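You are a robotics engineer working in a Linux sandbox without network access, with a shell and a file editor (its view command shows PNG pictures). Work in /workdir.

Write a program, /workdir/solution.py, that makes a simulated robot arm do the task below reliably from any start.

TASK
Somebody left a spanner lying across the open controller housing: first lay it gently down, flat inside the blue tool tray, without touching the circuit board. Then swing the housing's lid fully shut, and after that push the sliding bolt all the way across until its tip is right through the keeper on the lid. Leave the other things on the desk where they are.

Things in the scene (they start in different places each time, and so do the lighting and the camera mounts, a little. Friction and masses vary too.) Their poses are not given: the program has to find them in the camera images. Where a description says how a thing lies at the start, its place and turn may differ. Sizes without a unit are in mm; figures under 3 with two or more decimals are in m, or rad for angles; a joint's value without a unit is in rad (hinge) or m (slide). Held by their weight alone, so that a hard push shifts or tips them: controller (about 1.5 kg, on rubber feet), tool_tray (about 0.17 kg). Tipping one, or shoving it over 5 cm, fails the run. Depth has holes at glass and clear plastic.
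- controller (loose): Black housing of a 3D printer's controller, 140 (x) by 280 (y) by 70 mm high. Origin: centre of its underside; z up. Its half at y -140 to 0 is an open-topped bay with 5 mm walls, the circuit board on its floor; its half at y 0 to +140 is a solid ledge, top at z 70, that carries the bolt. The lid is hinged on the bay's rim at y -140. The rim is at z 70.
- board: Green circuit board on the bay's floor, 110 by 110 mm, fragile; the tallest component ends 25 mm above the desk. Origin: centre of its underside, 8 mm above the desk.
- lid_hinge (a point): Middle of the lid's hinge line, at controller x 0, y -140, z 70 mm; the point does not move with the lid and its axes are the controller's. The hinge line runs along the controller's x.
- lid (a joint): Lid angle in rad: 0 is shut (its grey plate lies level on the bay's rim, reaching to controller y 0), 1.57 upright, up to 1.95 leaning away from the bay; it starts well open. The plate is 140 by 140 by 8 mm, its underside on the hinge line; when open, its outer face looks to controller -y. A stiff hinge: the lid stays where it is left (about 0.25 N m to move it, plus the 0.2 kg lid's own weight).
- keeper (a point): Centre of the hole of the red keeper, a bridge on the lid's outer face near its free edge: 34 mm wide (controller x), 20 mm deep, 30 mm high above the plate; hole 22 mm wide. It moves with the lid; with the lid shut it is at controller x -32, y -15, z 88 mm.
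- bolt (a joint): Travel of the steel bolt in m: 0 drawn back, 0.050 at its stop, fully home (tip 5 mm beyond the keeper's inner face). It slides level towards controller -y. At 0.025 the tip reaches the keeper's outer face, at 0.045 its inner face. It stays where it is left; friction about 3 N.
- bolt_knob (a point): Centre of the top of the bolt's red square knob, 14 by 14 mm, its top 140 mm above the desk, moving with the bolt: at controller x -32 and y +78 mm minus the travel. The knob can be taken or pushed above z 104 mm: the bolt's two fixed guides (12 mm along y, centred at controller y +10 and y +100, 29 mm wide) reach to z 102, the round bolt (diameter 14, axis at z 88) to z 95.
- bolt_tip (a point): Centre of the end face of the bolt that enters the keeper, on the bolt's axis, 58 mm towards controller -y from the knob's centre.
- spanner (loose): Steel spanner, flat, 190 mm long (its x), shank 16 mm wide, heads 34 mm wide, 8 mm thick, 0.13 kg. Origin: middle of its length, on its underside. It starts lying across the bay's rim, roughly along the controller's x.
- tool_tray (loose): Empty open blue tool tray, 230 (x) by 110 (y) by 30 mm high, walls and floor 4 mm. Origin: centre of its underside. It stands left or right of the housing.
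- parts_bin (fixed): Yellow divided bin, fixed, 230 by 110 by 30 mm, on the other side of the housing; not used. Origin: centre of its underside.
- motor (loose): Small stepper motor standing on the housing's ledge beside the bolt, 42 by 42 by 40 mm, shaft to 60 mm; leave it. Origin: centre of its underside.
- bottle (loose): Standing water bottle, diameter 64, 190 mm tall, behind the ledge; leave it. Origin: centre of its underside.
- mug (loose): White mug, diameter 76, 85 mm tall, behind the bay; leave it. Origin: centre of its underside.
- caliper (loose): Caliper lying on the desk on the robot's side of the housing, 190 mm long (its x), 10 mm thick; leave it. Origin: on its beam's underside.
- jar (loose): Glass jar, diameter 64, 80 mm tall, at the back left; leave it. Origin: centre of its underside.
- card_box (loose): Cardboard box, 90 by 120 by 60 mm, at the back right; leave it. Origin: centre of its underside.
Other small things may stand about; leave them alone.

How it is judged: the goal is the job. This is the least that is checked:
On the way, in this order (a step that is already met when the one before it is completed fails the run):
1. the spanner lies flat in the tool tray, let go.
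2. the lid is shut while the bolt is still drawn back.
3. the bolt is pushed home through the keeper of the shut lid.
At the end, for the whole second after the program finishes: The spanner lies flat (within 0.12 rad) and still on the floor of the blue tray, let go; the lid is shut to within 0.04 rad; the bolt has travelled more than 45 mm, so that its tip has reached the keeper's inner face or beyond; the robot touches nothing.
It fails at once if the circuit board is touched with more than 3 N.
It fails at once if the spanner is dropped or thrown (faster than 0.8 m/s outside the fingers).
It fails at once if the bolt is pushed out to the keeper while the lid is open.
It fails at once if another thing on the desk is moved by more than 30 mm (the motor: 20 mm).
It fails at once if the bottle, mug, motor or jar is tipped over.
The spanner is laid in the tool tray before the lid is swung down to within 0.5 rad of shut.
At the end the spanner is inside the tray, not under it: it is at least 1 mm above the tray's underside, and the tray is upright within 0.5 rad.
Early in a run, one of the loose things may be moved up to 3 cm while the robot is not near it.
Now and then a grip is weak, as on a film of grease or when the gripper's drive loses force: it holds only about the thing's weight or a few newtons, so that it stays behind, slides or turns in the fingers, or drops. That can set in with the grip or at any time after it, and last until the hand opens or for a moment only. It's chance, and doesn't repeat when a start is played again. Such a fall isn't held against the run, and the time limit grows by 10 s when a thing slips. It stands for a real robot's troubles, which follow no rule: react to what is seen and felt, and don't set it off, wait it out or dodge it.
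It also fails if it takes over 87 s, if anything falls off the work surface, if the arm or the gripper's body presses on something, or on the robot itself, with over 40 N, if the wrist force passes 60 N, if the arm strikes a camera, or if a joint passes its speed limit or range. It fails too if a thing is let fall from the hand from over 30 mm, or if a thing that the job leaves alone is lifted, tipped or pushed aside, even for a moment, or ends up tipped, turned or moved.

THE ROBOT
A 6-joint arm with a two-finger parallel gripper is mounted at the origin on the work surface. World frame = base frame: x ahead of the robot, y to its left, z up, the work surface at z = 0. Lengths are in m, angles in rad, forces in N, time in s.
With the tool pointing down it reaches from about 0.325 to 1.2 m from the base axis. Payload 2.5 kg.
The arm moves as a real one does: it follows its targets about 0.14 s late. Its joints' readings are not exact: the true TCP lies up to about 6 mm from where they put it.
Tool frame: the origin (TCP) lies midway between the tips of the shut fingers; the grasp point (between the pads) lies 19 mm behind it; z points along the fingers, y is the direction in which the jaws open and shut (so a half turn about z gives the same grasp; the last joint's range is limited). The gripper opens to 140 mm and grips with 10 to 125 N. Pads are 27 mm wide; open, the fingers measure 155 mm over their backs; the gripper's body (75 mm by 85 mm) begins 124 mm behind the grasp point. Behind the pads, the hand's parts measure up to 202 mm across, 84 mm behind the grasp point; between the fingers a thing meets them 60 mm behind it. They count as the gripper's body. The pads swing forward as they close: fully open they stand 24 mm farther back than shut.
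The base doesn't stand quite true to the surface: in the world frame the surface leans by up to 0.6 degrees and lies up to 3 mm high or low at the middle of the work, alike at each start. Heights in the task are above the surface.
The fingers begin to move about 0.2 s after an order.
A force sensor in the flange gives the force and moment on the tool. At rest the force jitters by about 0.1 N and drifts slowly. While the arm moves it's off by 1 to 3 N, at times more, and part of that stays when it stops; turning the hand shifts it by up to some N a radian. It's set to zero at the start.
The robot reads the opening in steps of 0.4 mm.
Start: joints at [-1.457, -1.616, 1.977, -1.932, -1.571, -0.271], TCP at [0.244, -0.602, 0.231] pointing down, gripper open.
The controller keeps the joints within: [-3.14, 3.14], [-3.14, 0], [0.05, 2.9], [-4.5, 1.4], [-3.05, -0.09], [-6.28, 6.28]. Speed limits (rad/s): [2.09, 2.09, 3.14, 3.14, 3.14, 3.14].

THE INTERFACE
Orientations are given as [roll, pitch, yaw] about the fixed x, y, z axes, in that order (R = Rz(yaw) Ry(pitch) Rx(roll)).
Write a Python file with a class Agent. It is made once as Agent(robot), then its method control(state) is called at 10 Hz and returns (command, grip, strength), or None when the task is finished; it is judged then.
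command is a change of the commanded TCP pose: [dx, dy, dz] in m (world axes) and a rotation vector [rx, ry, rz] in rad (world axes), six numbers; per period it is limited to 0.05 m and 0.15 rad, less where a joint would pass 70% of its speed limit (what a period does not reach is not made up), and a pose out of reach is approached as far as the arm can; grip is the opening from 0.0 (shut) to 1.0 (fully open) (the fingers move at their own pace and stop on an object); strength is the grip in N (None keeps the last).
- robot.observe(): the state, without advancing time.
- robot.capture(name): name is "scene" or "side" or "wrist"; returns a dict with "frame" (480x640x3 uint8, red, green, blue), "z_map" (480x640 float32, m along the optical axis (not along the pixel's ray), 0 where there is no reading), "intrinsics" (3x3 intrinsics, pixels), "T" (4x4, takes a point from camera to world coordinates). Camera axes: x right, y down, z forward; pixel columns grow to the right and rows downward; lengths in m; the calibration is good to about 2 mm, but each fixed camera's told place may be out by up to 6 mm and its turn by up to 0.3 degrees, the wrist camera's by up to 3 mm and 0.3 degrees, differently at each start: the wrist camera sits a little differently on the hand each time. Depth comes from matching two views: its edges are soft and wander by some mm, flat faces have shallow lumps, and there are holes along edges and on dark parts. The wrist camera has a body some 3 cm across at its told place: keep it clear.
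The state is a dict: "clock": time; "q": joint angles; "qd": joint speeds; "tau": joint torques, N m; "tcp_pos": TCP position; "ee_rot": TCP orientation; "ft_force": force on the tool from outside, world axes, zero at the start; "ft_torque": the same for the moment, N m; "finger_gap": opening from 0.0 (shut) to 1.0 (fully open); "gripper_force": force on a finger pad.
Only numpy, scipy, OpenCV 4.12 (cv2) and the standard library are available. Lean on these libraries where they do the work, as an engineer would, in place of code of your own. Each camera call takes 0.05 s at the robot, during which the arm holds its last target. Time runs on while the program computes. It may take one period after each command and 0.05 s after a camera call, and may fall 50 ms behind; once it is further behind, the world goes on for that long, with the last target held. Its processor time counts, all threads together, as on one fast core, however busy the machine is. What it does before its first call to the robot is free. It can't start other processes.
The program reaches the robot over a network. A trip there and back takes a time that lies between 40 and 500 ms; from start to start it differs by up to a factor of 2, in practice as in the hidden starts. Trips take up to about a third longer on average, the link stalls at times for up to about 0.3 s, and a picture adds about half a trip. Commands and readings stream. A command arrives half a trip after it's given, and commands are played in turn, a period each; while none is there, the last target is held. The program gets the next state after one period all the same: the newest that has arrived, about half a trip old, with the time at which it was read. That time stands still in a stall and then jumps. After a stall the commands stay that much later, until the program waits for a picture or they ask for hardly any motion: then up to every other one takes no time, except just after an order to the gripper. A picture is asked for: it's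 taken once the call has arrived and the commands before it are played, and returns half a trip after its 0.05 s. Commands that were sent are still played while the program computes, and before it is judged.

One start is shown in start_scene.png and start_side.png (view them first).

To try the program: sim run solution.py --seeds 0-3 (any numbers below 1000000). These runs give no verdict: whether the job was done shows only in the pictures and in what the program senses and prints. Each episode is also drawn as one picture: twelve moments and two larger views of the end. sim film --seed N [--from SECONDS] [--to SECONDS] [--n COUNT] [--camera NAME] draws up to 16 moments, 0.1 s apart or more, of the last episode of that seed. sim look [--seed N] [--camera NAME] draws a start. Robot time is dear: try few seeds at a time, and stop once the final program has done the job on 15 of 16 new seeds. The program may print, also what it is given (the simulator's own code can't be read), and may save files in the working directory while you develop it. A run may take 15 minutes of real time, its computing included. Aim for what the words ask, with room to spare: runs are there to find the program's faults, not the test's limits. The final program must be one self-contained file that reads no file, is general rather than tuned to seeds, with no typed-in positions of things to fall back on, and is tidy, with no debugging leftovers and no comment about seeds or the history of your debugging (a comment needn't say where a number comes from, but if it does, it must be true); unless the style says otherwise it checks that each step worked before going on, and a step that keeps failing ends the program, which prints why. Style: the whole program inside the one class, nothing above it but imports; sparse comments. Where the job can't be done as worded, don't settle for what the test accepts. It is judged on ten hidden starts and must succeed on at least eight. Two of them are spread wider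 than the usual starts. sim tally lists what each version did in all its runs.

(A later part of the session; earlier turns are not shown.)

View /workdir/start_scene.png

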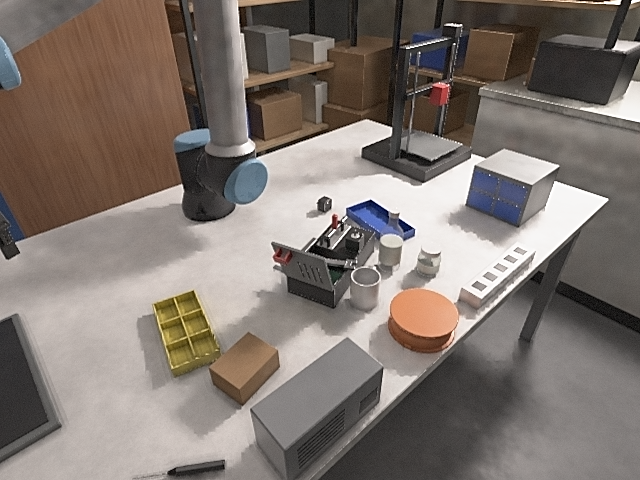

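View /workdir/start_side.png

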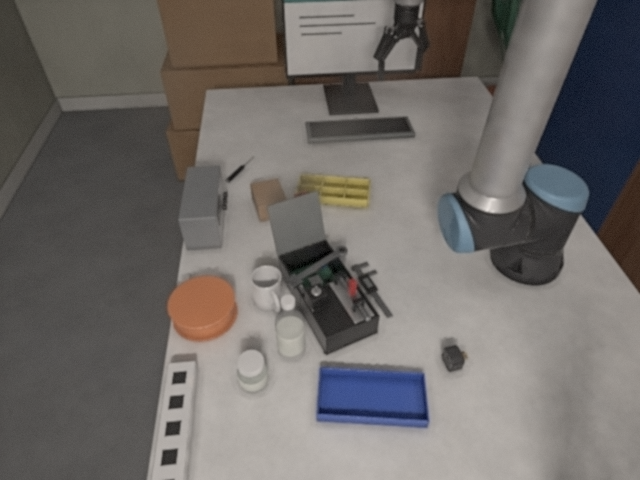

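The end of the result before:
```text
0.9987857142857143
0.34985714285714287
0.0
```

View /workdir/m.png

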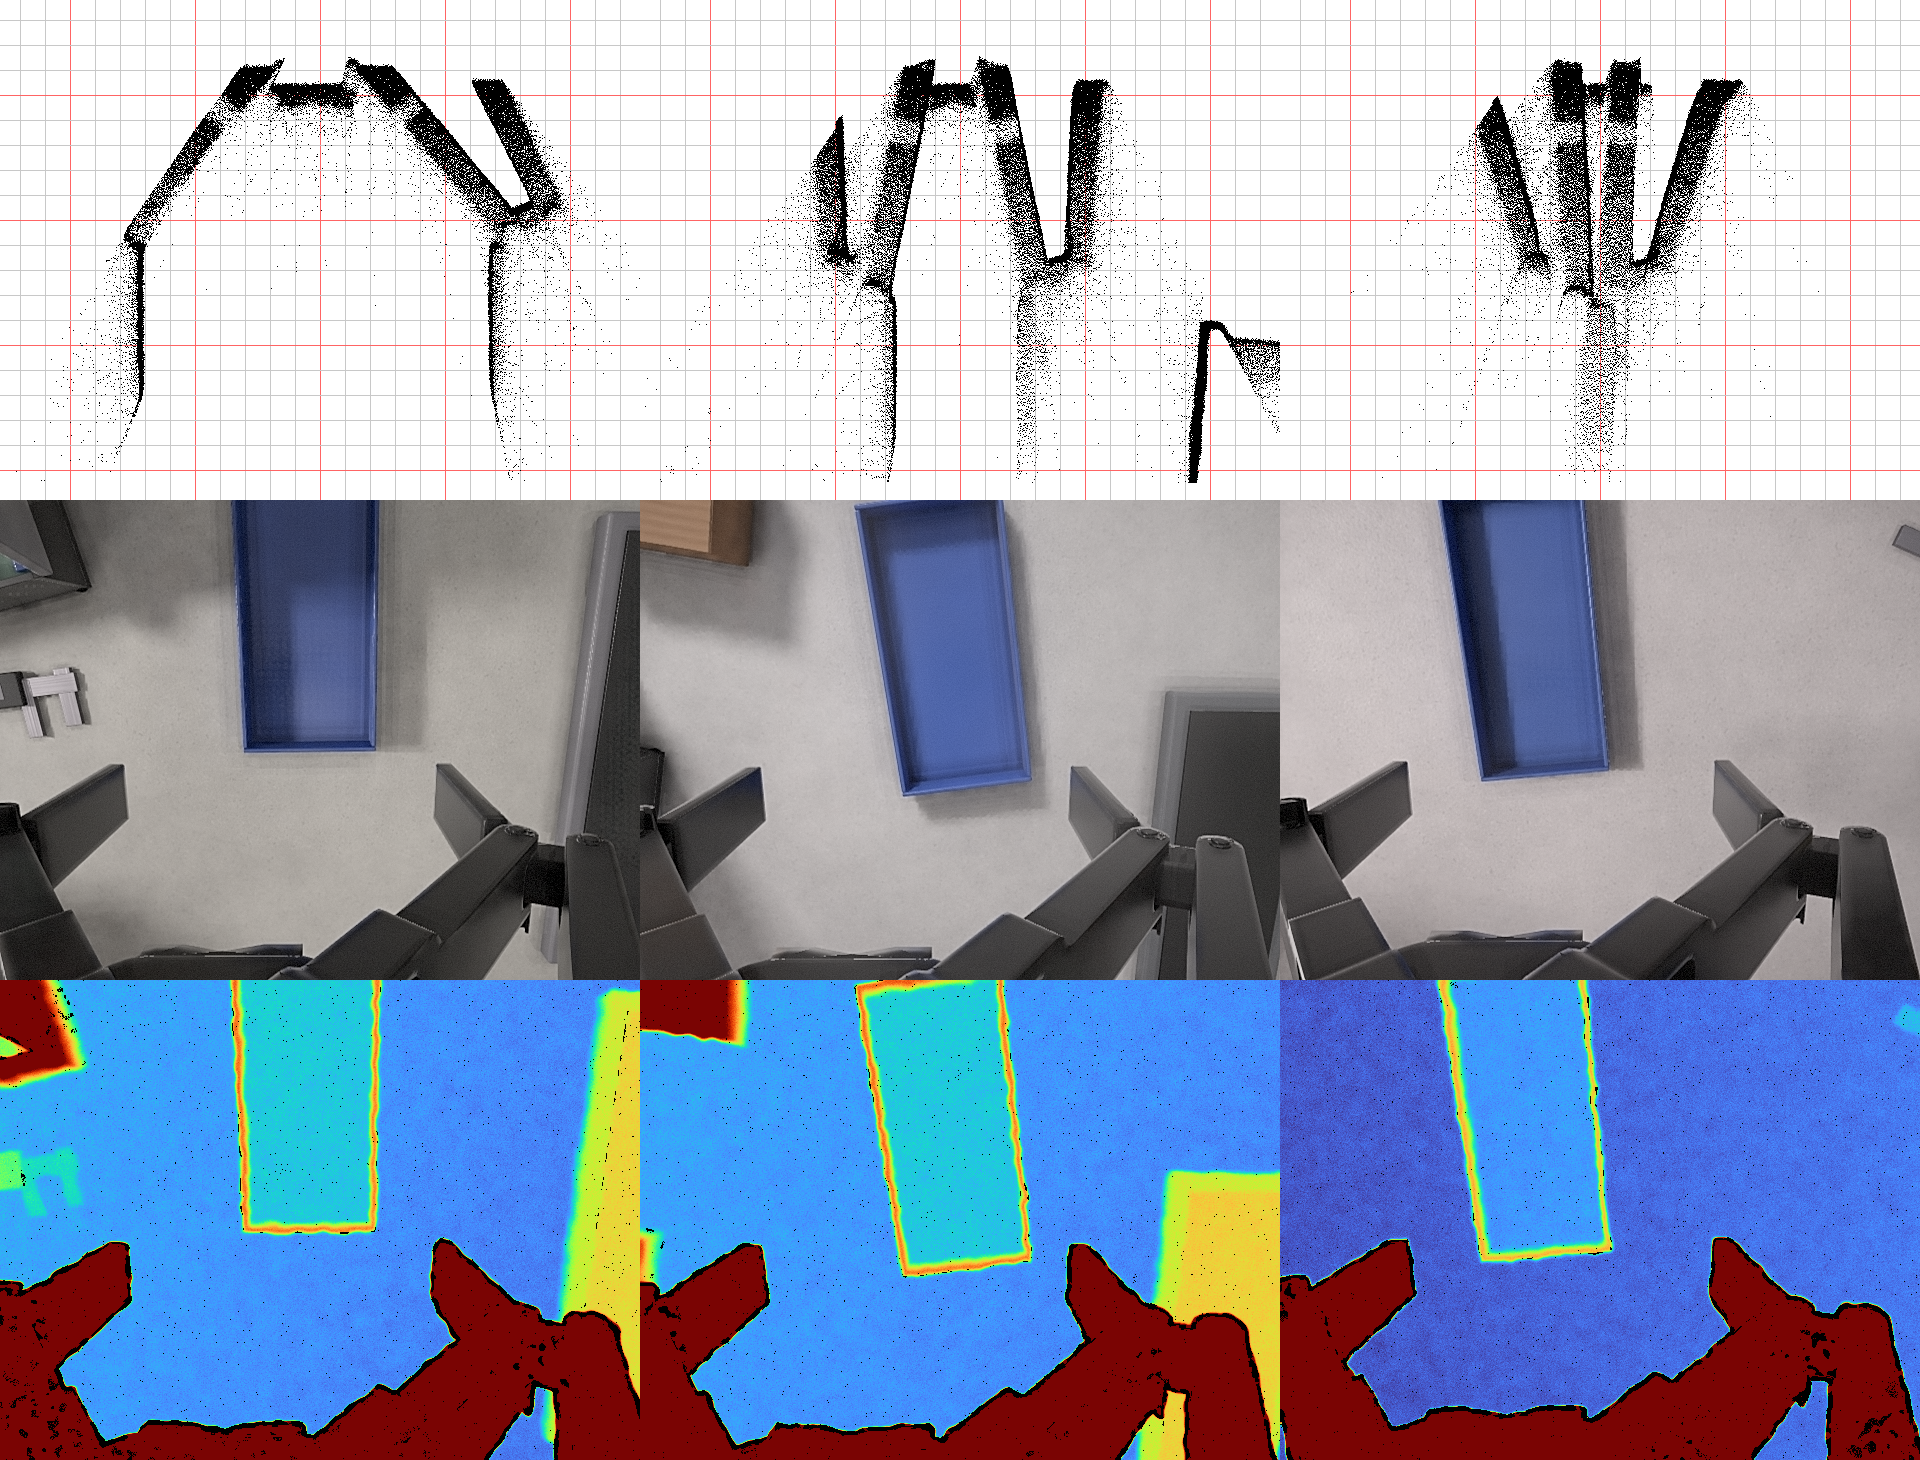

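```bash
cd /workdir; cat > percep.py <<'E'
from types import SimpleNamespace

import cv2
import numpy as np
from scipy.spatial.transform import Rotation


class Agent:
    RIM = 0.070
    HINGE = np.array([0.0, -0.140, 0.070])
    LID_LENGTH, LID_THICKNESS = 0.140, 0.008
    KNOB = np.array([-0.032, 0.078, 0.140])
    KEEPER_TOP = np.array([-0.032, -0.015, 0.108])
    SPANNER_LENGTH, SPANNER_THICKNESS = 0.190, 0.008
    TRAY_RIM = 0.030

    # Outlines as (x0, x1, y0, y1, weight); later rectangles paint over earlier ones.
    SHUT_HOUSING = [(-.09, .09, -.16, .16, -1), (-.07, .07, -.14, .14, 1), (-.05, .05, -.12, .12, 0)]
    OPEN_HOUSING = [(-.09, .09, -.13, .16, -1), (-.07, .07, -.13, .14, 1), (-.05, .05, .02, .12, .3),
                    (-.065, .065, -.13, 0, -1), (-.05, .05, -.13, -.02, -.3)]
    OPEN_LID = [(-.07, .07, -.19, -.135, 1)]
    TRAY = [(-.135, .135, -.075, .075, -1), (-.115, .115, -.055, .055, 1), (-.095, .095, -.035, .035, .3)]
    SPANNER = [(-.107, .107, -.018, .018, -1), (-.107, -.05, -.027, .027, -1), (.05, .107, -.027, .027, -1),
               (-.065, .065, -.008, .008, 1), (-.095, -.063, -.016, .016, 1), (.063, .095, -.016, .016, 1),
               (-.095, -.07, -.008, .008, 0), (.07, .095, -.008, .008, 0)]

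    @staticmethod
    def frame(origin, yaw, pitch=0.0):
        pose = np.eye(4)
        pose[:3, :3] = Rotation.from_euler("xyz", [0, pitch, yaw]).as_matrix()
        pose[:3, 3] = origin
        return pose

    @staticmethod
    def heading(pose):
        return np.arctan2(pose[1, 0], pose[0, 0])

    @staticmethod
    def to_world(pose, points):
        return np.asarray(points) @ pose[:3, :3].T + pose[:3, 3]

    @staticmethod
    def to_local(pose, points):
        return (np.asarray(points) - pose[:3, 3]) @ pose[:3, :3]

    def make_view(self, shot, hand=None):
        depth, lens, pose = shot["z_map"], shot["intrinsics"], shot["T"]
        rows, cols = np.indices(depth.shape, np.float32)
        rays = cv2.merge([(cols - float(lens[0, 2])) / float(lens[0, 0]) * depth, (rows - float(lens[1, 2])) / float(lens[1, 1]) * depth, depth])
        points = cv2.transform(rays, pose[:3])
        hue, saturation, value = cv2.split(cv2.cvtColor(cv2.blur(shot["frame"], (3, 3)), cv2.COLOR_RGB2HSV))
        seen = depth > 0
        clear = np.ones_like(seen)
        if hand is not None:
            local = cv2.transform(points, np.linalg.inv(hand)[:3])
            own = seen & (local[..., 2] < 0.006) & (abs(local[..., 0]) < 0.045) & (abs(local[..., 1]) < 0.11)
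            clear = cv2.dilate(own.astype(np.uint8), np.ones((13, 13), np.uint8)) == 0
        bright = np.percentile(value[::8, ::8], 80)
        return SimpleNamespace(
            points=points, lens=lens, pose=pose, seen=seen, valid=seen & clear,
            red=((hue < 8) | (hue > 170)) & (saturation > 90) & (value > 40),
            blue=(abs(hue.astype(int) - 113) < 13) & (saturation > 80) & (value > 25),
            steel=(saturation < 70) & (value > 0.42 * bright))

    @staticmethod
    def section(view, plane, reach, cell):
        """Pixels that look through a square grid on the plane, and how far above it their points lie."""
        n = round(reach / cell)
        grid = np.array([[cell, 0, -n * cell], [0, cell, -n * cell], [0, 0, 0], [0, 0, 1]])
        warp = view.lens @ (np.linalg.inv(view.pose) @ plane)[:3] @ grid

        def sample(image):
            return cv2.warpPerspective(image.astype(np.float32), warp, (2 * n + 1, 2 * n + 1),
                                       flags=cv2.INTER_NEAREST | cv2.WARP_INVERSE_MAP)

        height = sample(cv2.transform(view.points, np.linalg.inv(plane)[2:3]))
        return SimpleNamespace(height=height, valid=sample(view.valid) > 0, blue=sample(view.blue) > 0,
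                               steel=sample(view.steel) > 0)

    @staticmethod
    def raster(points, values, reach, cell, empty):
        n = round(reach / cell)
        index = np.rint(points[:, :2] / cell).astype(int) + n
        inside = ((index >= 0) & (index <= 2 * n)).all(1)
        image = np.full((2 * n + 1, 2 * n + 1), empty, np.float32)
        np.maximum.at(image, (index[inside, 1], index[inside, 0]), values[inside].astype(np.float32))
        return image

    def match(self, plane, layers, cell, span):
        """Best pose on the plane, within +-span of its heading, for outlines on +1/0/-1 evidence grids."""
        half = int(max(np.hypot(max(-r[0], r[1]), max(-r[2], r[3])) for _, o in layers for r in o) / cell) + 1
        axis = np.arange(-half, half + 1) * cell
        templates = []
        for _, outline in layers:
            template = np.zeros((len(axis), len(axis)), np.float32)
            for x0, x1, y0, y1, weight in outline:
                cover = np.outer(*(np.clip(np.minimum(axis - a, b - axis) / cell + 0.5, 0, 1)
                                   for a, b in ((y0, y1), (x0, x1))))
                template += cover * (weight - template)
            templates.append(template / abs(template).sum())

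        def fit(yaw):
            turn = cv2.getRotationMatrix2D((half, half), -np.degrees(yaw), 1)
            score = sum(cv2.filter2D(evidence.astype(np.float32), -1, cv2.warpAffine(t, turn, t.shape),
                                     borderType=cv2.BORDER_CONSTANT)
                        for (evidence, _), t in zip(layers, templates))
            _, best, _, spot = cv2.minMaxLoc(score)
            return best, yaw, (np.array(spot) - len(score) // 2) * cell

        _, rough, _ = max(map(fit, np.arange(-span, span + 0.01, 0.07)), key=lambda f: f[0])
        score, yaw, spot = max(map(fit, rough + np.arange(-0.04, 0.045, 0.01)), key=lambda f: f[0])
        return plane @ self.frame([*spot, 0], yaw), score

    def rim_evidence(self, view, plane, reach, cell, below):
        cut = self.section(view, plane, reach, cell)
        return cut.valid * ((cut.height > -below) * (cut.height < 0.015) * 1.0 - (cut.height <= -below))

    def survey(self, views):
        middle, reach, cell = [0.55, 0.0], 0.7, 0.005
        plane = self.frame([*middle, self.RIM], 0)
        rim = np.mean([self.rim_evidence(v, plane, reach, cell, 0.015) for v in views], 0)
        points = np.vstack([self.to_local(plane, v.points[v.valid]) for v in views])
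        points = points[(points[:, 2] > 0.06) & (points[:, 2] < 0.15)]
        lid = 0.3 * self.raster(points, np.ones(len(points)), reach, cell, 0)
        housing, a = self.match(plane, [(rim, self.OPEN_HOUSING), (lid, self.OPEN_LID)], cell, 1.4)
        housing[2, 3] -= self.RIM
        plane = self.frame([*middle, self.TRAY_RIM], 0)
        blue = np.mean([self.tray_evidence(v, plane, reach, cell) for v in views], 0)
        tray, b = self.match(plane, [(blue, self.TRAY)], cell, np.pi / 2)
        return housing, a, tray, b

    def tray_evidence(self, view, plane, reach, cell):
        cut = self.section(view, plane, reach, cell)
        return (cut.valid & (abs(cut.height + 0.015) < 0.035)) * np.where(cut.blue, 1.0, -1.0)

    def fit_tray(self, view, guess):
        plane = self.frame([*guess[:2, 3], self.TRAY_RIM], self.heading(guess))
        tray, score = self.match(plane, [(self.tray_evidence(view, plane, 0.22, 0.002), self.TRAY)], 0.002, 0.35)
        local = self.to_local(tray, view.points[view.valid & view.blue])
        floor = local[(abs(local[:, 0]) < 0.095) & (abs(local[:, 1]) < 0.04), 2]
        tray[2, 3] += np.median(floor)
        return tray, score

    def fit_housing(self, view, guess, outline):
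        plane = self.frame(self.to_world(guess, [0, 0, self.RIM]), self.heading(guess))
        rim = self.rim_evidence(view, plane, 0.24, 0.002, 0.025)
        housing, score = self.match(plane, [(rim, outline)], 0.002, 0.28)
        x, y, z = self.to_local(housing, view.points[view.valid]).T
        ledge = z[(x > 0) & (x < 0.06) & (y > 0.01) & (y < 0.13) & (abs(z) < 0.012)]
        housing[2, 3] += np.median(ledge) - self.RIM
        return housing, score

    def lid_angle(self, view, housing):
        x, y, z = (self.to_local(housing, view.points[view.valid]) - self.HINGE).T
        radius, angle = np.hypot(y, z), np.arctan2(z, y)
        plate = (x > -0.005) & (x < 0.06) & (radius > 0.06) & (radius < 0.13) & (angle > -0.1) & (angle < 2.2)
        _, eye_y, eye_z = self.to_local(housing, view.pose[:3, 3]) - self.HINGE
        outer = np.arctan2(eye_z, eye_y) > np.median(angle[plate])
        return np.median(angle[plate] - outer * self.LID_THICKNESS / radius[plate])

    def red_top(self, view, housing, height, y0, y1):
        local = self.to_local(housing, view.points[view.valid & view.red])
        top = local[(abs(local[:, 0] - self.KNOB[0]) < 0.03) & (local[:, 1] > y0) & (local[:, 1] < y1)
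                    & (abs(local[:, 2] - height) < 0.006)]
        return np.percentile(top, [5, 95], axis=0).mean(0), len(top)

    def bars(self, view, centre):
        """Frames on the likeliest steel bars of the shank's width, best first."""
        reach, cell = 0.33, 0.002
        level = self.frame([*centre[:2], 0], 0)
        points = self.to_local(level, view.points[view.valid & view.steel])
        top = self.raster(points, points[:, 2], reach, cell, -1)
        top = cv2.medianBlur(top, 3)
        n = len(top) // 2
        found = []
        for yaw in np.arange(-np.pi / 2, np.pi / 2, np.pi / 40):
            turned = cv2.warpAffine(top, cv2.getRotationMatrix2D((n, n), np.degrees(yaw), 1), top.shape,
                                    flags=cv2.INTER_NEAREST, borderValue=-1)
            crest = cv2.erode(turned, np.ones((5, 1), np.uint8))
            flank = np.maximum(np.roll(turned, 7, 0), np.roll(turned, -7, 0))
            ridge = (crest - flank > 0.004) & (turned - crest < 0.004) & (crest > -0.01)
            score = cv2.blur(ridge.astype(np.float32), (55, 3))
            for _ in range(3):
                _, best, _, spot = cv2.minMaxLoc(score)
                cv2.circle(score, spot, 25, 0, -1)
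                found.append((best, self.frame(self.to_world(self.frame(level[:3, 3], yaw), [*(np.array(spot) - n) * cell, 0]), yaw)))
        kept = []
        for best, bar in sorted(found, key=lambda f: -f[0]):
            if best > 0.25 and all(np.linalg.norm(bar[:2, 3] - other[:2, 3]) > 0.03 for other in kept):
                kept.append(bar)
        return kept[:5]

    def fit_spanner(self, view, bar):
        points = view.points[view.valid & view.steel]
        for _ in range(2):
            bar = self.frame(bar[:3, 3], self.heading(bar))
            x, y, z = self.to_local(bar, points).T
            strip = (abs(x) < 0.055) & (abs(y) < 0.004)
            if strip.sum() < 100:
                return bar, 0
            line = cv2.fitLine(np.c_[x[strip], z[strip]].astype(np.float32) * 1000, cv2.DIST_WELSCH, 0, 0.01, 0.01)
            run, rise, x0, z0 = line.ravel()
            plane = bar @ self.frame([x0 / 1000, 0, z0 / 1000], 0, -np.arctan(rise / run))
            cut = self.section(view, plane, 0.17, 0.0015)
            on = cut.steel & (abs(cut.height) < 0.0045)
            evidence = cut.valid * np.where(on, 1.0, np.where(cut.height < 0.02, -1.0, 0.0))
            bar, score = self.match(plane, [(evidence, self.SPANNER)], 0.0015, 0.07)
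        self.dbg = evidence
        return bar, score
E
cat > t1.py <<'E'
import pickle,time,numpy as np,cv2
from percep import *
np.set_printoptions(precision=4,suppress=True,linewidth=200)
A=Agent()
def ps(T): return f"{T[:3,3]} yaw {A.heading(T):.3f} tilt {T[2,0]:.3f}"
def hand(st):
    T=np.eye(4);T[:3,:3]=Rotation.from_euler('xyz',st['ee_rot']).as_matrix();T[:3,3]=st['tcp_pos'];return T
ims=[]
for i in range(1,6):
    d=pickle.load(open(f'data/p1_{i}.pkl','rb'))
    t=time.process_time()
    H,a,T,b=A.survey([A.make_view(d[n]) for n in ('scene','side')])
    print(i,'survey',ps(H),round(a,2),ps(T),round(b,2),round(time.process_time()-t,2))
    v=A.make_view(d['w3'],hand(d['w3']['st'])); T2,s=A.fit_tray(v,T); print('  tray',ps(T2),s)
    for n in ('w0','w1','w2'):
        t=time.process_time()
        v=A.make_view(d[n],hand(d[n]['st'])); H2,s=A.fit_housing(v,H,A.OPEN_HOUSING)
        print('  ',n,ps(H2),round(s,2),'lid',round(A.lid_angle(v,H2),3),'knob',A.red_top(v,H2,.14,0,.11) if n!='w2' else '',round(time.process_time()-t,2))
        t=time.process_time()
        bars=A.bars(v,H2[:3,3]); t1=time.process_time()-t
        for k,b in enumerate(bars):
            t=time.process_time();S,s=A.fit_spanner(v,b); print('        bar',ps(np.linalg.inv(H2)@S),round(s,2),ps(S),round(t1,2),round(time.process_time()-t,2))
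            if k==0: ims.append((A.dbg*127+128).astype(np.uint8))
cv2.imwrite('m.png',np.vstack([np.hstack(ims[k::3]) for k in range(3)]))
E
python3 t1.py
```

View /workdir/m.png

```text
1 survey [0.87  0.015 0.   ] yaw 0.000 tilt 0.000 0.75 [ 0.415 -0.445  0.03 ] yaw 0.099 tilt 0.000 0.66 0.94
  tray [ 0.4148 -0.4631  0.0022] yaw 0.079 tilt 0.000 0.7354613542556763
numpy/_core/fromnumeric.py:3860: RuntimeWarning: Mean of empty slice.
  return _methods._mean(a, axis=axis, dtype=dtype,
numpy/_core/_methods.py:144: RuntimeWarning: invalid value encountered in scalar divide
  ret = ret.dtype.type(ret / rcount)
Traceback (most recent call last):
  File "/workdir/t1.py", line 18, in <module>
    print('  ',n,ps(H2),round(s,2),'lid',round(A.lid_angle(v,H2),3),'knob',A.red_top(v,H2,.14,0,.11) if n!='w2' else '',round(time.process_time()-t,2))
                                                                           ~~~~~~~~~^^^^^^^^^^^^^^^^
  File "/workdir/percep.py", line 165, in red_top
    return np.percentile(top, [5, 95], axis=0).mean(0), len(top)
           ~~~~~~~~~~~~~^^^^^^^^^^^^^^^^^^^^^^
IndexError: index -1 is out of bounds for axis 0 with size 0
```

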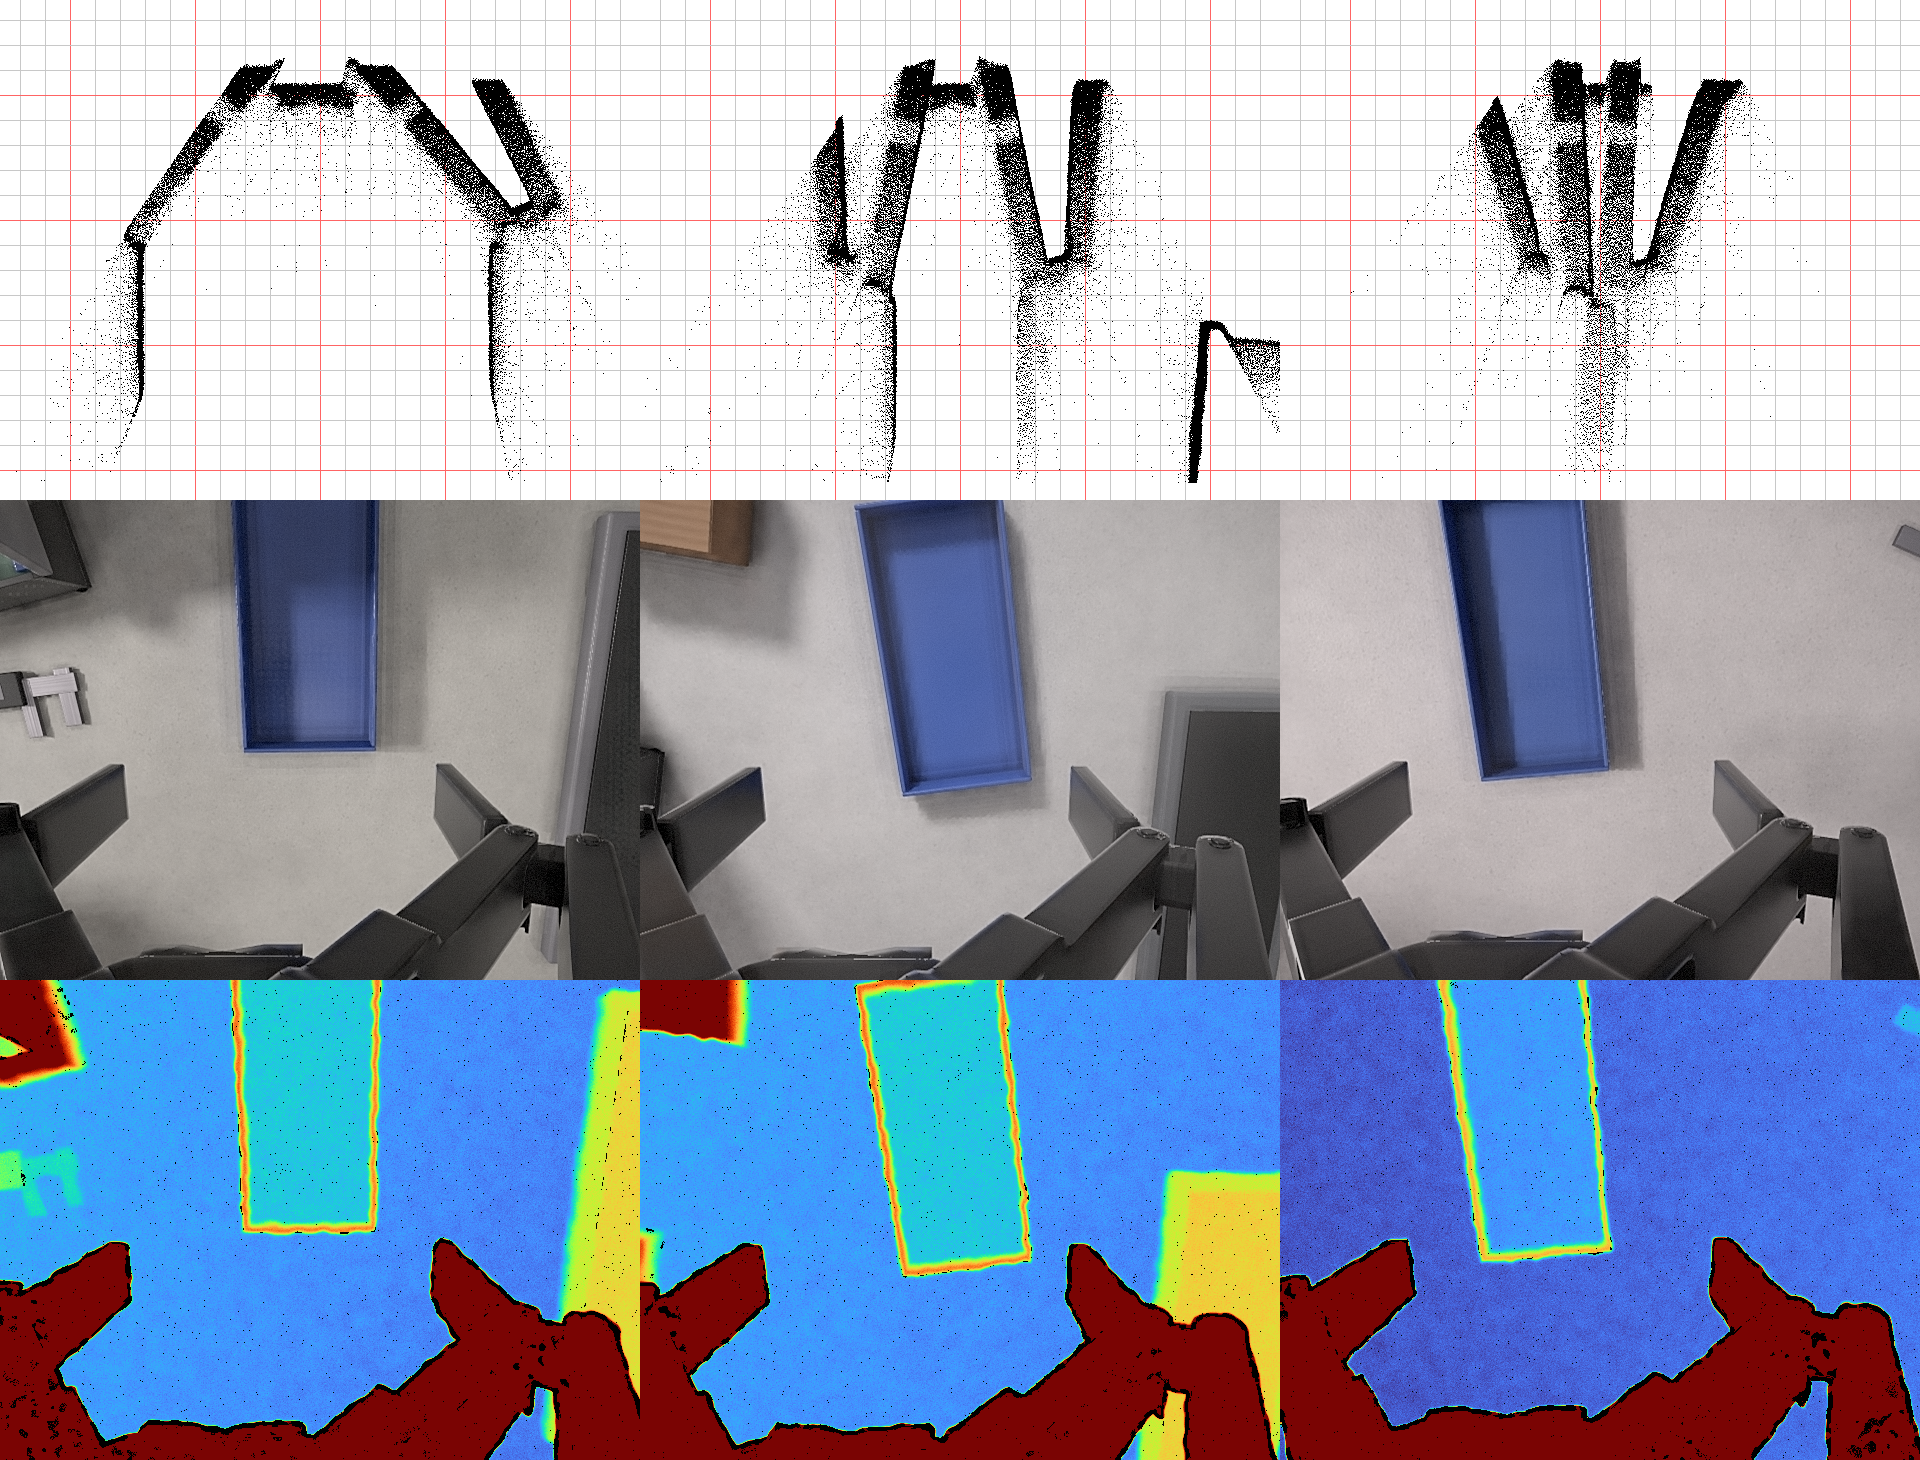

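```bash
cd /workdir; python3 - <<'E'
s=open('percep.py').read()
s=s.replace('''        rim = np.mean([self.rim_evidence(v, plane, reach, cell, 0.015) for v in views], 0)
        points = np.vstack([self.to_local(plane, v.points[v.valid]) for v in views])
        points = points[(points[:, 2] > 0.06) & (points[:, 2] < 0.15)]
        lid = 0.3 * self.raster(points, np.ones(len(points)), reach, cell, 0)
        housing, a = self.match(plane, [(rim, self.OPEN_HOUSING), (lid, self.OPEN_LID)], cell, 1.4)
''','''        rim = np.mean([self.rim_evidence(v, plane, reach, cell, 0.015) for v in views], 0)
        red = self.to_local(plane, np.vstack([v.points[v.valid & v.red] for v in views]))
        layers = [(rim, self.OPEN_HOUSING)]
        for low, high, outline in ((0.03, 0.08, self.KNOB_SPOT), (0.09, 0.16, self.OPEN_KEEPER_SPOT)):
            part = red[(red[:, 2] > low) & (red[:, 2] < high)]
            spots = self.raster(part, np.full(len(part), 0.3), reach, cell, 0)
            layers.append((cv2.dilate(spots, np.ones((7, 7), np.uint8)), outline))
        housing, a = self.match(plane, layers, cell, 1.4)
''')
s=s.replace('''    OPEN_LID = [(-.07, .07, -.19, -.135, 1)]
''','''    KNOB_SPOT = [(-.042, -.022, .068, .088, 1)]
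    OPEN_KEEPER_SPOT = [(-.047, -.017, -.2, -.16, 1)]
''')
s=s.replace("return cut.valid * ((cut.height > -below) * (cut.height < 0.015) * 1.0 - (cut.height <= -below))","return (cut.valid & (cut.height < 0.015)) * np.where((cut.height > -below) & cut.plain, 1.0, -1.0)")
s=s.replace("steel=sample(view.steel) > 0)","steel=sample(view.steel) > 0, plain=sample(view.plain) > 0)")
s=s.replace("            steel=(saturation","            plain=(saturation < 80) | (value < 0.35 * bright),\n            steel=(saturation")
open('percep.py','w').write(s)
E
OMP_NUM_THREADS=1 python3 t1.py
```

View /workdir/m.png

```text
1 survey [ 0.445 -0.04   0.   ] yaw -0.240 tilt 0.000 0.87 [ 0.415 -0.445  0.03 ] yaw 0.099 tilt 0.000 0.66 0.75
  tray [ 0.4148 -0.4631  0.0022] yaw 0.079 tilt 0.000 0.7354613542556763
   w0 [ 0.4425 -0.0332 -0.0009] yaw -0.300 tilt 0.000 0.71 lid 1.882 knob (array([-0.0314,  0.0754,  0.1382]), 242) 0.11
        bar [-0.0127 -0.0638  0.0768] yaw 0.221 tilt 0.000 0.77 [ 0.4116 -0.0905  0.0759] yaw -0.079 tilt 0.000 0.08 0.11
        bar [-0.0132 -0.064   0.0768] yaw 0.221 tilt -0.000 0.77 [ 0.411  -0.0904  0.0759] yaw -0.079 tilt -0.000 0.08 0.1
        bar [-0.0132 -0.064   0.0768] yaw 0.221 tilt -0.000 0.77 [ 0.411  -0.0904  0.0759] yaw -0.079 tilt -0.000 0.08 0.11
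        bar [-0.0349 -0.0634 -0.0023] yaw -0.194 tilt -0.002 0.16 [ 0.3905 -0.0835 -0.0033] yaw -0.494 tilt -0.002 0.08 0.11
        bar [-0.0614 -0.1603  0.1134] yaw -0.137 tilt 0.854 0.39 [ 0.3365 -0.1682  0.1124] yaw -0.437 tilt 0.854 0.08 0.11
   w1 [ 0.4425 -0.0332 -0.0008] yaw -0.300 tilt 0.000 0.68 lid 1.881 knob (array([-0.0309,  0.0753,  0.1385]), 274) 0.12
        bar [-0.0089 -0.063   0.077 ] yaw 0.241 tilt 0.001 0.7 [ 0.4154 -0.0908  0.0762] yaw -0.059 tilt 0.001 0.07 0.1
        bar [-0.0085 -0.0629  0.077 ] yaw 0.241 tilt 0.001 0.7 [ 0.4158 -0.0908  0.0762] yaw -0.059 tilt 0.001 0.07 0.11
        bar [-0.0101 -0.0633  0.077 ] yaw 0.231 tilt -0.001 0.69 [ 0.4142 -0.0907  0.0762] yaw -0.069 tilt -0.001 0.07 0.11
        bar [ 0.1464 -0.393  -0.0036] yaw 0.107 tilt -0.006 0.11 [ 0.4663 -0.4519 -0.0044] yaw -0.193 tilt -0.006 0.07 0.11
        bar [-0.0385 -0.1412 -0.003 ] yaw -0.103 tilt 0.003 0.15 [ 0.3641 -0.1568 -0.0039] yaw -0.403 tilt 0.003 0.07 0.11
   w2 [ 0.4445 -0.0337 -0.0004] yaw -0.300 tilt 0.000 0.48 lid 1.882 knob  0.12
        bar [-0.0302 -0.3357 -0.0032] yaw -0.016 tilt -0.005 0.11 [ 0.3164 -0.3454 -0.0036] yaw -0.316 tilt -0.005 0.08 0.11
        bar [-0.0104 -0.0618  0.077 ] yaw 0.221 tilt 0.002 0.58 [ 0.4163 -0.0897  0.0766] yaw -0.079 tilt 0.002 0.08 0.12
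        bar [-0.2001 -0.2574 -0.0025] yaw 0.831 tilt 0.006 0.11 [ 0.1772 -0.2205 -0.0029] yaw 0.531 tilt 0.006 0.08 0.11
        bar [-0.0306 -0.335  -0.0031] yaw 0.033 tilt -0.000 0.11 [ 0.3163 -0.3447 -0.0035] yaw -0.267 tilt -0.000 0.08 0.11
        bar [-0.01   -0.0617  0.077 ] yaw 0.221 tilt 0.002 0.58 [ 0.4167 -0.0897  0.0766] yaw -0.079 tilt 0.002 0.08 0.12
2 survey [ 0.52  -0.075  0.   ] yaw 0.230 tilt 0.000 1.01 [ 0.46 -0.4   0.03] yaw -0.001 tilt 0.000 0.61 0.7
  tray [ 0.47   -0.404   0.0038] yaw -0.001 tilt 0.000 0.7132413983345032
   w0 [ 0.5161 -0.0759  0.001 ] yaw 0.250 tilt 0.000 0.69 lid 1.814 knob (array([-0.031 ,  0.0688,  0.1379]), 268) 0.11
        bar [ 0.0059 -0.0607  0.0775] yaw 0.251 tilt 0.003 0.77 [ 0.5368 -0.1333  0.0784] yaw 0.501 tilt 0.003 0.06 0.1
        bar [ 0.0071 -0.0614  0.0775] yaw 0.251 tilt 0.003 0.77 [ 0.5382 -0.1337  0.0785] yaw 0.501 tilt 0.003 0.06 0.1
        bar [-0.0477 -0.0654  0.0963] yaw 0.060 tilt -0.358 0.37 [ 0.486  -0.151   0.0972] yaw 0.310 tilt -0.358 0.06 0.11
        bar [ 0.0066 -0.0618  0.0775] yaw 0.260 tilt 0.004 0.76 [ 0.5378 -0.1342  0.0785] yaw 0.510 tilt 0.004 0.06 0.11
        bar [0.0412 0.0156 0.0513] yaw 0.184 tilt -0.713 0.31 [ 0.5521 -0.0507  0.0523] yaw 0.434 tilt -0.713 0.06 0.12
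   w1 [ 0.5161 -0.0759  0.0011] yaw 0.250 tilt 0.000 0.64 lid 1.811 knob (array([-0.0306,  0.0691,  0.1378]), 317) 0.11
        bar [ 0.0062 -0.0621  0.0775] yaw 0.261 tilt 0.005 0.7 [ 0.5375 -0.1346  0.0786] yaw 0.511 tilt 0.005 0.06 0.1
        bar [ 0.005  -0.0617  0.0775] yaw 0.250 tilt 0.004 0.7 [ 0.5363 -0.1345  0.0787] yaw 0.500 tilt 0.004 0.06 0.1
        bar [ 0.0058 -0.0621  0.0775] yaw 0.260 tilt 0.004 0.7 [ 0.5371 -0.1346  0.0786] yaw 0.510 tilt 0.004 0.06 0.1
        bar [-0.0068  0.0656  0.0004] yaw -1.632 tilt 0.009 0.1 [ 0.4933 -0.0141  0.0015] yaw -1.382 tilt 0.009 0.06 0.1
        bar [-0.1038  0.1419 -0.0009] yaw -1.582 tilt 0.065 0.17 [0.3804 0.0359 0.0002] yaw -1.332 tilt 0.065 0.06 0.1
   w2 [ 0.5185 -0.0774  0.0012] yaw 0.240 tilt 0.000 0.42 lid 1.791 knob  0.1
        bar [ 0.0064 -0.0596  0.0776] yaw 0.271 tilt 0.004 0.65 [ 0.5389 -0.1338  0.0787] yaw 0.511 tilt 0.004 0.06 0.1
        bar [ 0.0067 -0.0585  0.0776] yaw 0.261 tilt 0.004 0.65 [ 0.5389 -0.1326  0.0787] yaw 0.501 tilt 0.004 0.06 0.11
        bar [ 0.006  -0.0595  0.0775] yaw 0.270 tilt 0.003 0.65 [ 0.5385 -0.1338  0.0787] yaw 0.510 tilt 0.003 0.06 0.1
        bar [ 0.0028 -0.1745  0.2032] yaw -0.004 tilt 0.004 0.39 [ 0.5627 -0.2463  0.2044] yaw 0.236 tilt 0.004 0.06 0.11
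        bar [-0.0471  0.2008 -0.0001] yaw 0.087 tilt 0.001 0.08 [0.4251 0.1064 0.0011] yaw 0.327 tilt 0.001 0.06 0.1
3 survey [ 0.455 -0.035  0.   ] yaw -0.220 tilt 0.000 1.06 [ 0.565 -0.44   0.03 ] yaw 0.149 tilt 0.000 0.7 0.73
  tray [ 0.5741 -0.4467  0.0037] yaw 0.129 tilt 0.000 0.8280182480812073
   w0 [ 0.4446 -0.045  -0.0009] yaw -0.220 tilt 0.000 0.72 lid 1.633 knob (array([-0.0298,  0.0757,  0.1377]), 251) 0.11
        bar [-0.0144 -0.0632  0.0773] yaw 0.190 tilt -0.002 0.79 [ 0.4167 -0.1035  0.0764] yaw -0.030 tilt -0.002 0.07 0.1
        bar [-0.0143 -0.0626  0.0773] yaw 0.180 tilt -0.000 0.79 [ 0.417  -0.103   0.0764] yaw -0.040 tilt -0.000 0.07 0.1
        bar [-0.0975  0.0379 -0.0007] yaw 1.635 tilt 0.014 0.26 [ 0.3577  0.0133 -0.0015] yaw 1.415 tilt 0.014 0.07 0.1
        bar [-0.0978  0.0371 -0.0006] yaw 1.635 tilt 0.015 0.26 [ 0.3572  0.0126 -0.0015] yaw 1.415 tilt 0.015 0.07 0.1
        bar [-0.0146 -0.063   0.0773] yaw 0.186 tilt 0.004 0.79 [ 0.4166 -0.1033  0.0764] yaw -0.034 tilt 0.004 0.07 0.11
   w1 [ 0.4465 -0.0454 -0.0007] yaw -0.220 tilt 0.000 0.7 lid 1.631 knob (array([-0.0308,  0.0753,  0.1377]), 270) 0.1
        bar [-0.0153 -0.0629  0.0774] yaw 0.180 tilt 0.001 0.64 [ 0.4178 -0.1034  0.0766] yaw -0.040 tilt 0.001 0.06 0.1
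        bar [-0.0153 -0.0634  0.0774] yaw 0.190 tilt 0.000 0.64 [ 0.4178 -0.1039  0.0766] yaw -0.030 tilt 0.000 0.06 0.11
        bar [-0.0147 -0.0632  0.0774] yaw 0.181 tilt 0.001 0.64 [ 0.4183 -0.1039  0.0766] yaw -0.039 tilt 0.001 0.06 0.1
        bar [-0.0323  0.0787  0.0941] yaw 1.555 tilt 0.007 0.46 [0.4322 0.0384 0.0934] yaw 1.335 tilt 0.007 0.06 0.1
        bar [-0.0156 -0.0635  0.0772] yaw 0.187 tilt 0.005 0.64 [ 0.4175 -0.104   0.0765] yaw -0.033 tilt 0.005 0.06 0.1
   w2 [ 0.4465 -0.0454 -0.0005] yaw -0.240 tilt 0.000 0.49 lid -0.003 knob  0.09
        bar [-0.0097 -0.0621  0.0773] yaw 0.200 tilt 0.004 0.55 [ 0.4223 -0.1035  0.0768] yaw -0.040 tilt 0.004 0.06 0.1
        bar [-0.0356 -0.1439 -0.0014] yaw -0.026 tilt -0.002 0.14 [ 0.3778 -0.1767 -0.0019] yaw -0.266 tilt -0.002 0.06 0.1
        bar [-0.0452  0.199  -0.    ] yaw -0.004 tilt -0.004 0.16 [ 0.4499  0.1586 -0.0005] yaw -0.244 tilt -0.004 0.06 0.1
        bar [-0.009  -0.0632  0.0774] yaw 0.221 tilt 0.003 0.55 [ 0.4228 -0.1047  0.0768] yaw -0.019 tilt 0.003 0.06 0.11
        bar [-0.0349 -0.1442 -0.0014] yaw 0.004 tilt 0.002 0.13 [ 0.3783 -0.1771 -0.0019] yaw -0.236 tilt 0.002 0.06 0.1
4 survey [0.495 0.085 0.   ] yaw 0.030 tilt 0.000 1.09 [ 0.54  -0.375  0.03 ] yaw -0.181 tilt 0.000 0.7 0.71
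  tray [ 0.5427 -0.3714  0.0018] yaw -0.201 tilt 0.000 0.8429741859436035
   w0 [ 0.4814  0.0706 -0.0031] yaw 0.030 tilt 0.000 0.71 lid 1.702 knob (array([-0.0322,  0.0723,  0.138 ]), 233) 0.1
        bar [ 0.0053 -0.0672  0.0781] yaw 0.284 tilt 0.003 0.77 [0.4888 0.0036 0.075 ] yaw 0.314 tilt 0.003 0.07 0.1
        bar [-0.235   0.001  -0.0005] yaw -0.030 tilt 0.008 0.12 [ 0.2465  0.0646 -0.0036] yaw 0.000 tilt 0.008 0.07 0.1
        bar [ 0.0064 -0.0669  0.0781] yaw 0.284 tilt 0.003 0.76 [0.4899 0.0039 0.075 ] yaw 0.314 tilt 0.003 0.07 0.1
        bar [ 0.0053 -0.0672  0.0781] yaw 0.284 tilt 0.003 0.77 [0.4888 0.0036 0.075 ] yaw 0.314 tilt 0.003 0.07 0.1
        bar [-0.0794 -0.0091  0.0113] yaw -1.572 tilt -0.092 0.31 [0.4024 0.0591 0.0082] yaw -1.542 tilt -0.092 0.07 0.11
   w1 [ 0.4814  0.0706 -0.0029] yaw 0.030 tilt 0.000 0.66 lid 1.703 knob (array([-0.0317,  0.0726,  0.1379]), 309) 0.1
        bar [ 0.0058 -0.0671  0.0782] yaw 0.284 tilt 0.001 0.75 [0.4892 0.0037 0.0752] yaw 0.314 tilt 0.001 0.06 0.1
        bar [-0.1452  0.1209 -0.0012] yaw -1.091 tilt 0.004 0.1 [ 0.3327  0.1871 -0.0041] yaw -1.061 tilt 0.004 0.06 0.1
        bar [ 0.0055 -0.0671  0.0782] yaw 0.284 tilt 0.001 0.76 [0.489  0.0036 0.0752] yaw 0.314 tilt 0.001 0.06 0.1
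        bar [ 0.0051 -0.0673  0.0782] yaw 0.284 tilt 0.002 0.75 [0.4886 0.0035 0.0752] yaw 0.314 tilt 0.002 0.06 0.1
        bar [-0.228   0.2108 -0.0015] yaw -1.405 tilt 0.005 0.06 [ 0.2472  0.2745 -0.0044] yaw -1.375 tilt 0.005 0.06 0.09
   w2 [ 0.4834  0.0706 -0.0026] yaw 0.030 tilt 0.000 0.5 lid 1.675 knob  0.1
        bar [ 0.0065 -0.0648  0.0783] yaw 0.264 tilt 0.003 0.51 [0.4918 0.0061 0.0757] yaw 0.294 tilt 0.003 0.07 0.1
        bar [-0.0389  0.2033 -0.0009] yaw -0.070 tilt 0.004 0.17 [ 0.4384  0.2726 -0.0035] yaw -0.040 tilt 0.004 0.07 0.1
        bar [ 0.0058 -0.0655  0.0783] yaw 0.284 tilt 0.003 0.51 [0.4912 0.0053 0.0757] yaw 0.314 tilt 0.003 0.07 0.11
        bar [ 0.0004 -0.1621  0.2068] yaw 0.040 tilt -0.029 0.36 [ 0.4887 -0.0914  0.2042] yaw 0.070 tilt -0.029 0.07 0.12
        bar [-0.0387  0.2048 -0.0009] yaw -0.060 tilt 0.005 0.17 [ 0.4386  0.2741 -0.0035] yaw -0.030 tilt 0.005 0.07 0.09
5 survey [ 0.635 -0.085  0.   ] yaw -0.220 tilt 0.000 1.05 [0.445 0.36  0.03 ] yaw 0.109 tilt 0.000 0.81 0.72
  tray [ 0.4631  0.3419 -0.0001] yaw 0.089 tilt 0.000 0.762113630771637
   w0 [ 0.6278 -0.0895 -0.0011] yaw -0.250 tilt 0.000 0.71 lid 1.679 knob (array([-0.0318,  0.0717,  0.1379]), 205) 0.11
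        bar [-0.0073 -0.0683  0.0774] yaw 0.201 tilt 0.004 0.75 [ 0.6038 -0.1539  0.0763] yaw -0.049 tilt 0.004 0.06 0.1
        bar [-0.007  -0.0682  0.0774] yaw 0.191 tilt 0.004 0.75 [ 0.6041 -0.1539  0.0763] yaw -0.059 tilt 0.004 0.06 0.1
        bar [-0.0078 -0.0678  0.0774] yaw 0.191 tilt 0.005 0.75 [ 0.6035 -0.1533  0.0763] yaw -0.059 tilt 0.005 0.06 0.1
        bar [-0.0462 -0.3692 -0.0009] yaw -0.073 tilt 0.000 0 [ 0.4917 -0.4358 -0.002 ] yaw -0.323 tilt -0.000 0.06 0.06
        bar [-0.048  -0.3689 -0.0011] yaw -0.073 tilt 0.000 0 [ 0.4901 -0.4351 -0.0021] yaw -0.323 tilt -0.000 0.06 0.05
   w1 [ 0.6278 -0.0895 -0.0011] yaw -0.250 tilt 0.000 0.66 lid 1.676 knob (array([-0.0313,  0.0712,  0.1379]), 283) 0.11
        bar [-0.002  -0.0673  0.0776] yaw 0.191 tilt 0.001 0.71 [ 0.6092 -0.1543  0.0766] yaw -0.059 tilt 0.001 0.06 0.1
        bar [-0.0027 -0.0675  0.0776] yaw 0.191 tilt 0.001 0.71 [ 0.6086 -0.1543  0.0766] yaw -0.059 tilt 0.001 0.06 0.1
        bar [-0.0024 -0.0674  0.0776] yaw 0.191 tilt 0.001 0.71 [ 0.6088 -0.1543  0.0766] yaw -0.059 tilt 0.001 0.06 0.1
        bar [-0.0519 -0.3679 -0.0008] yaw -0.063 tilt 0.000 0 [ 0.4866 -0.4331 -0.0018] yaw -0.313 tilt -0.000 0.06 0.06
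        bar [-0.0458 -0.3687 -0.001 ] yaw -0.073 tilt 0.000 0 [ 0.4923 -0.4355 -0.002 ] yaw -0.323 tilt -0.000 0.06 0.06
   w2 [ 0.6278 -0.0895 -0.0011] yaw -0.240 tilt 0.000 0.45 lid 1.669 knob  0.11
        bar [-0.0055 -0.0673  0.0777] yaw 0.181 tilt -0.001 0.56 [ 0.6065 -0.1536  0.0766] yaw -0.059 tilt -0.001 0.06 0.11
        bar [ 0.0455 -0.0537  0.0773] yaw 0.334 tilt -0.012 0.5 [ 0.6593 -0.1525  0.0762] yaw 0.094 tilt -0.012 0.06 0.13
        bar [-0.1498 -0.2415 -0.0004] yaw -1.127 tilt 0.000 0 [ 0.4249 -0.2886 -0.0015] yaw -1.367 tilt -0.000 0.06 0.06
        bar [-0.0366  0.2032 -0.0001] yaw -0.034 tilt -0.005 0.13 [ 0.6406  0.1166 -0.0012] yaw -0.274 tilt -0.005 0.06 0.11
        bar [-0.1499 -0.2414 -0.0013] yaw -1.127 tilt 0.000 0 [ 0.4248 -0.2884 -0.0024] yaw -1.367 tilt -0.000 0.06 0.06
```

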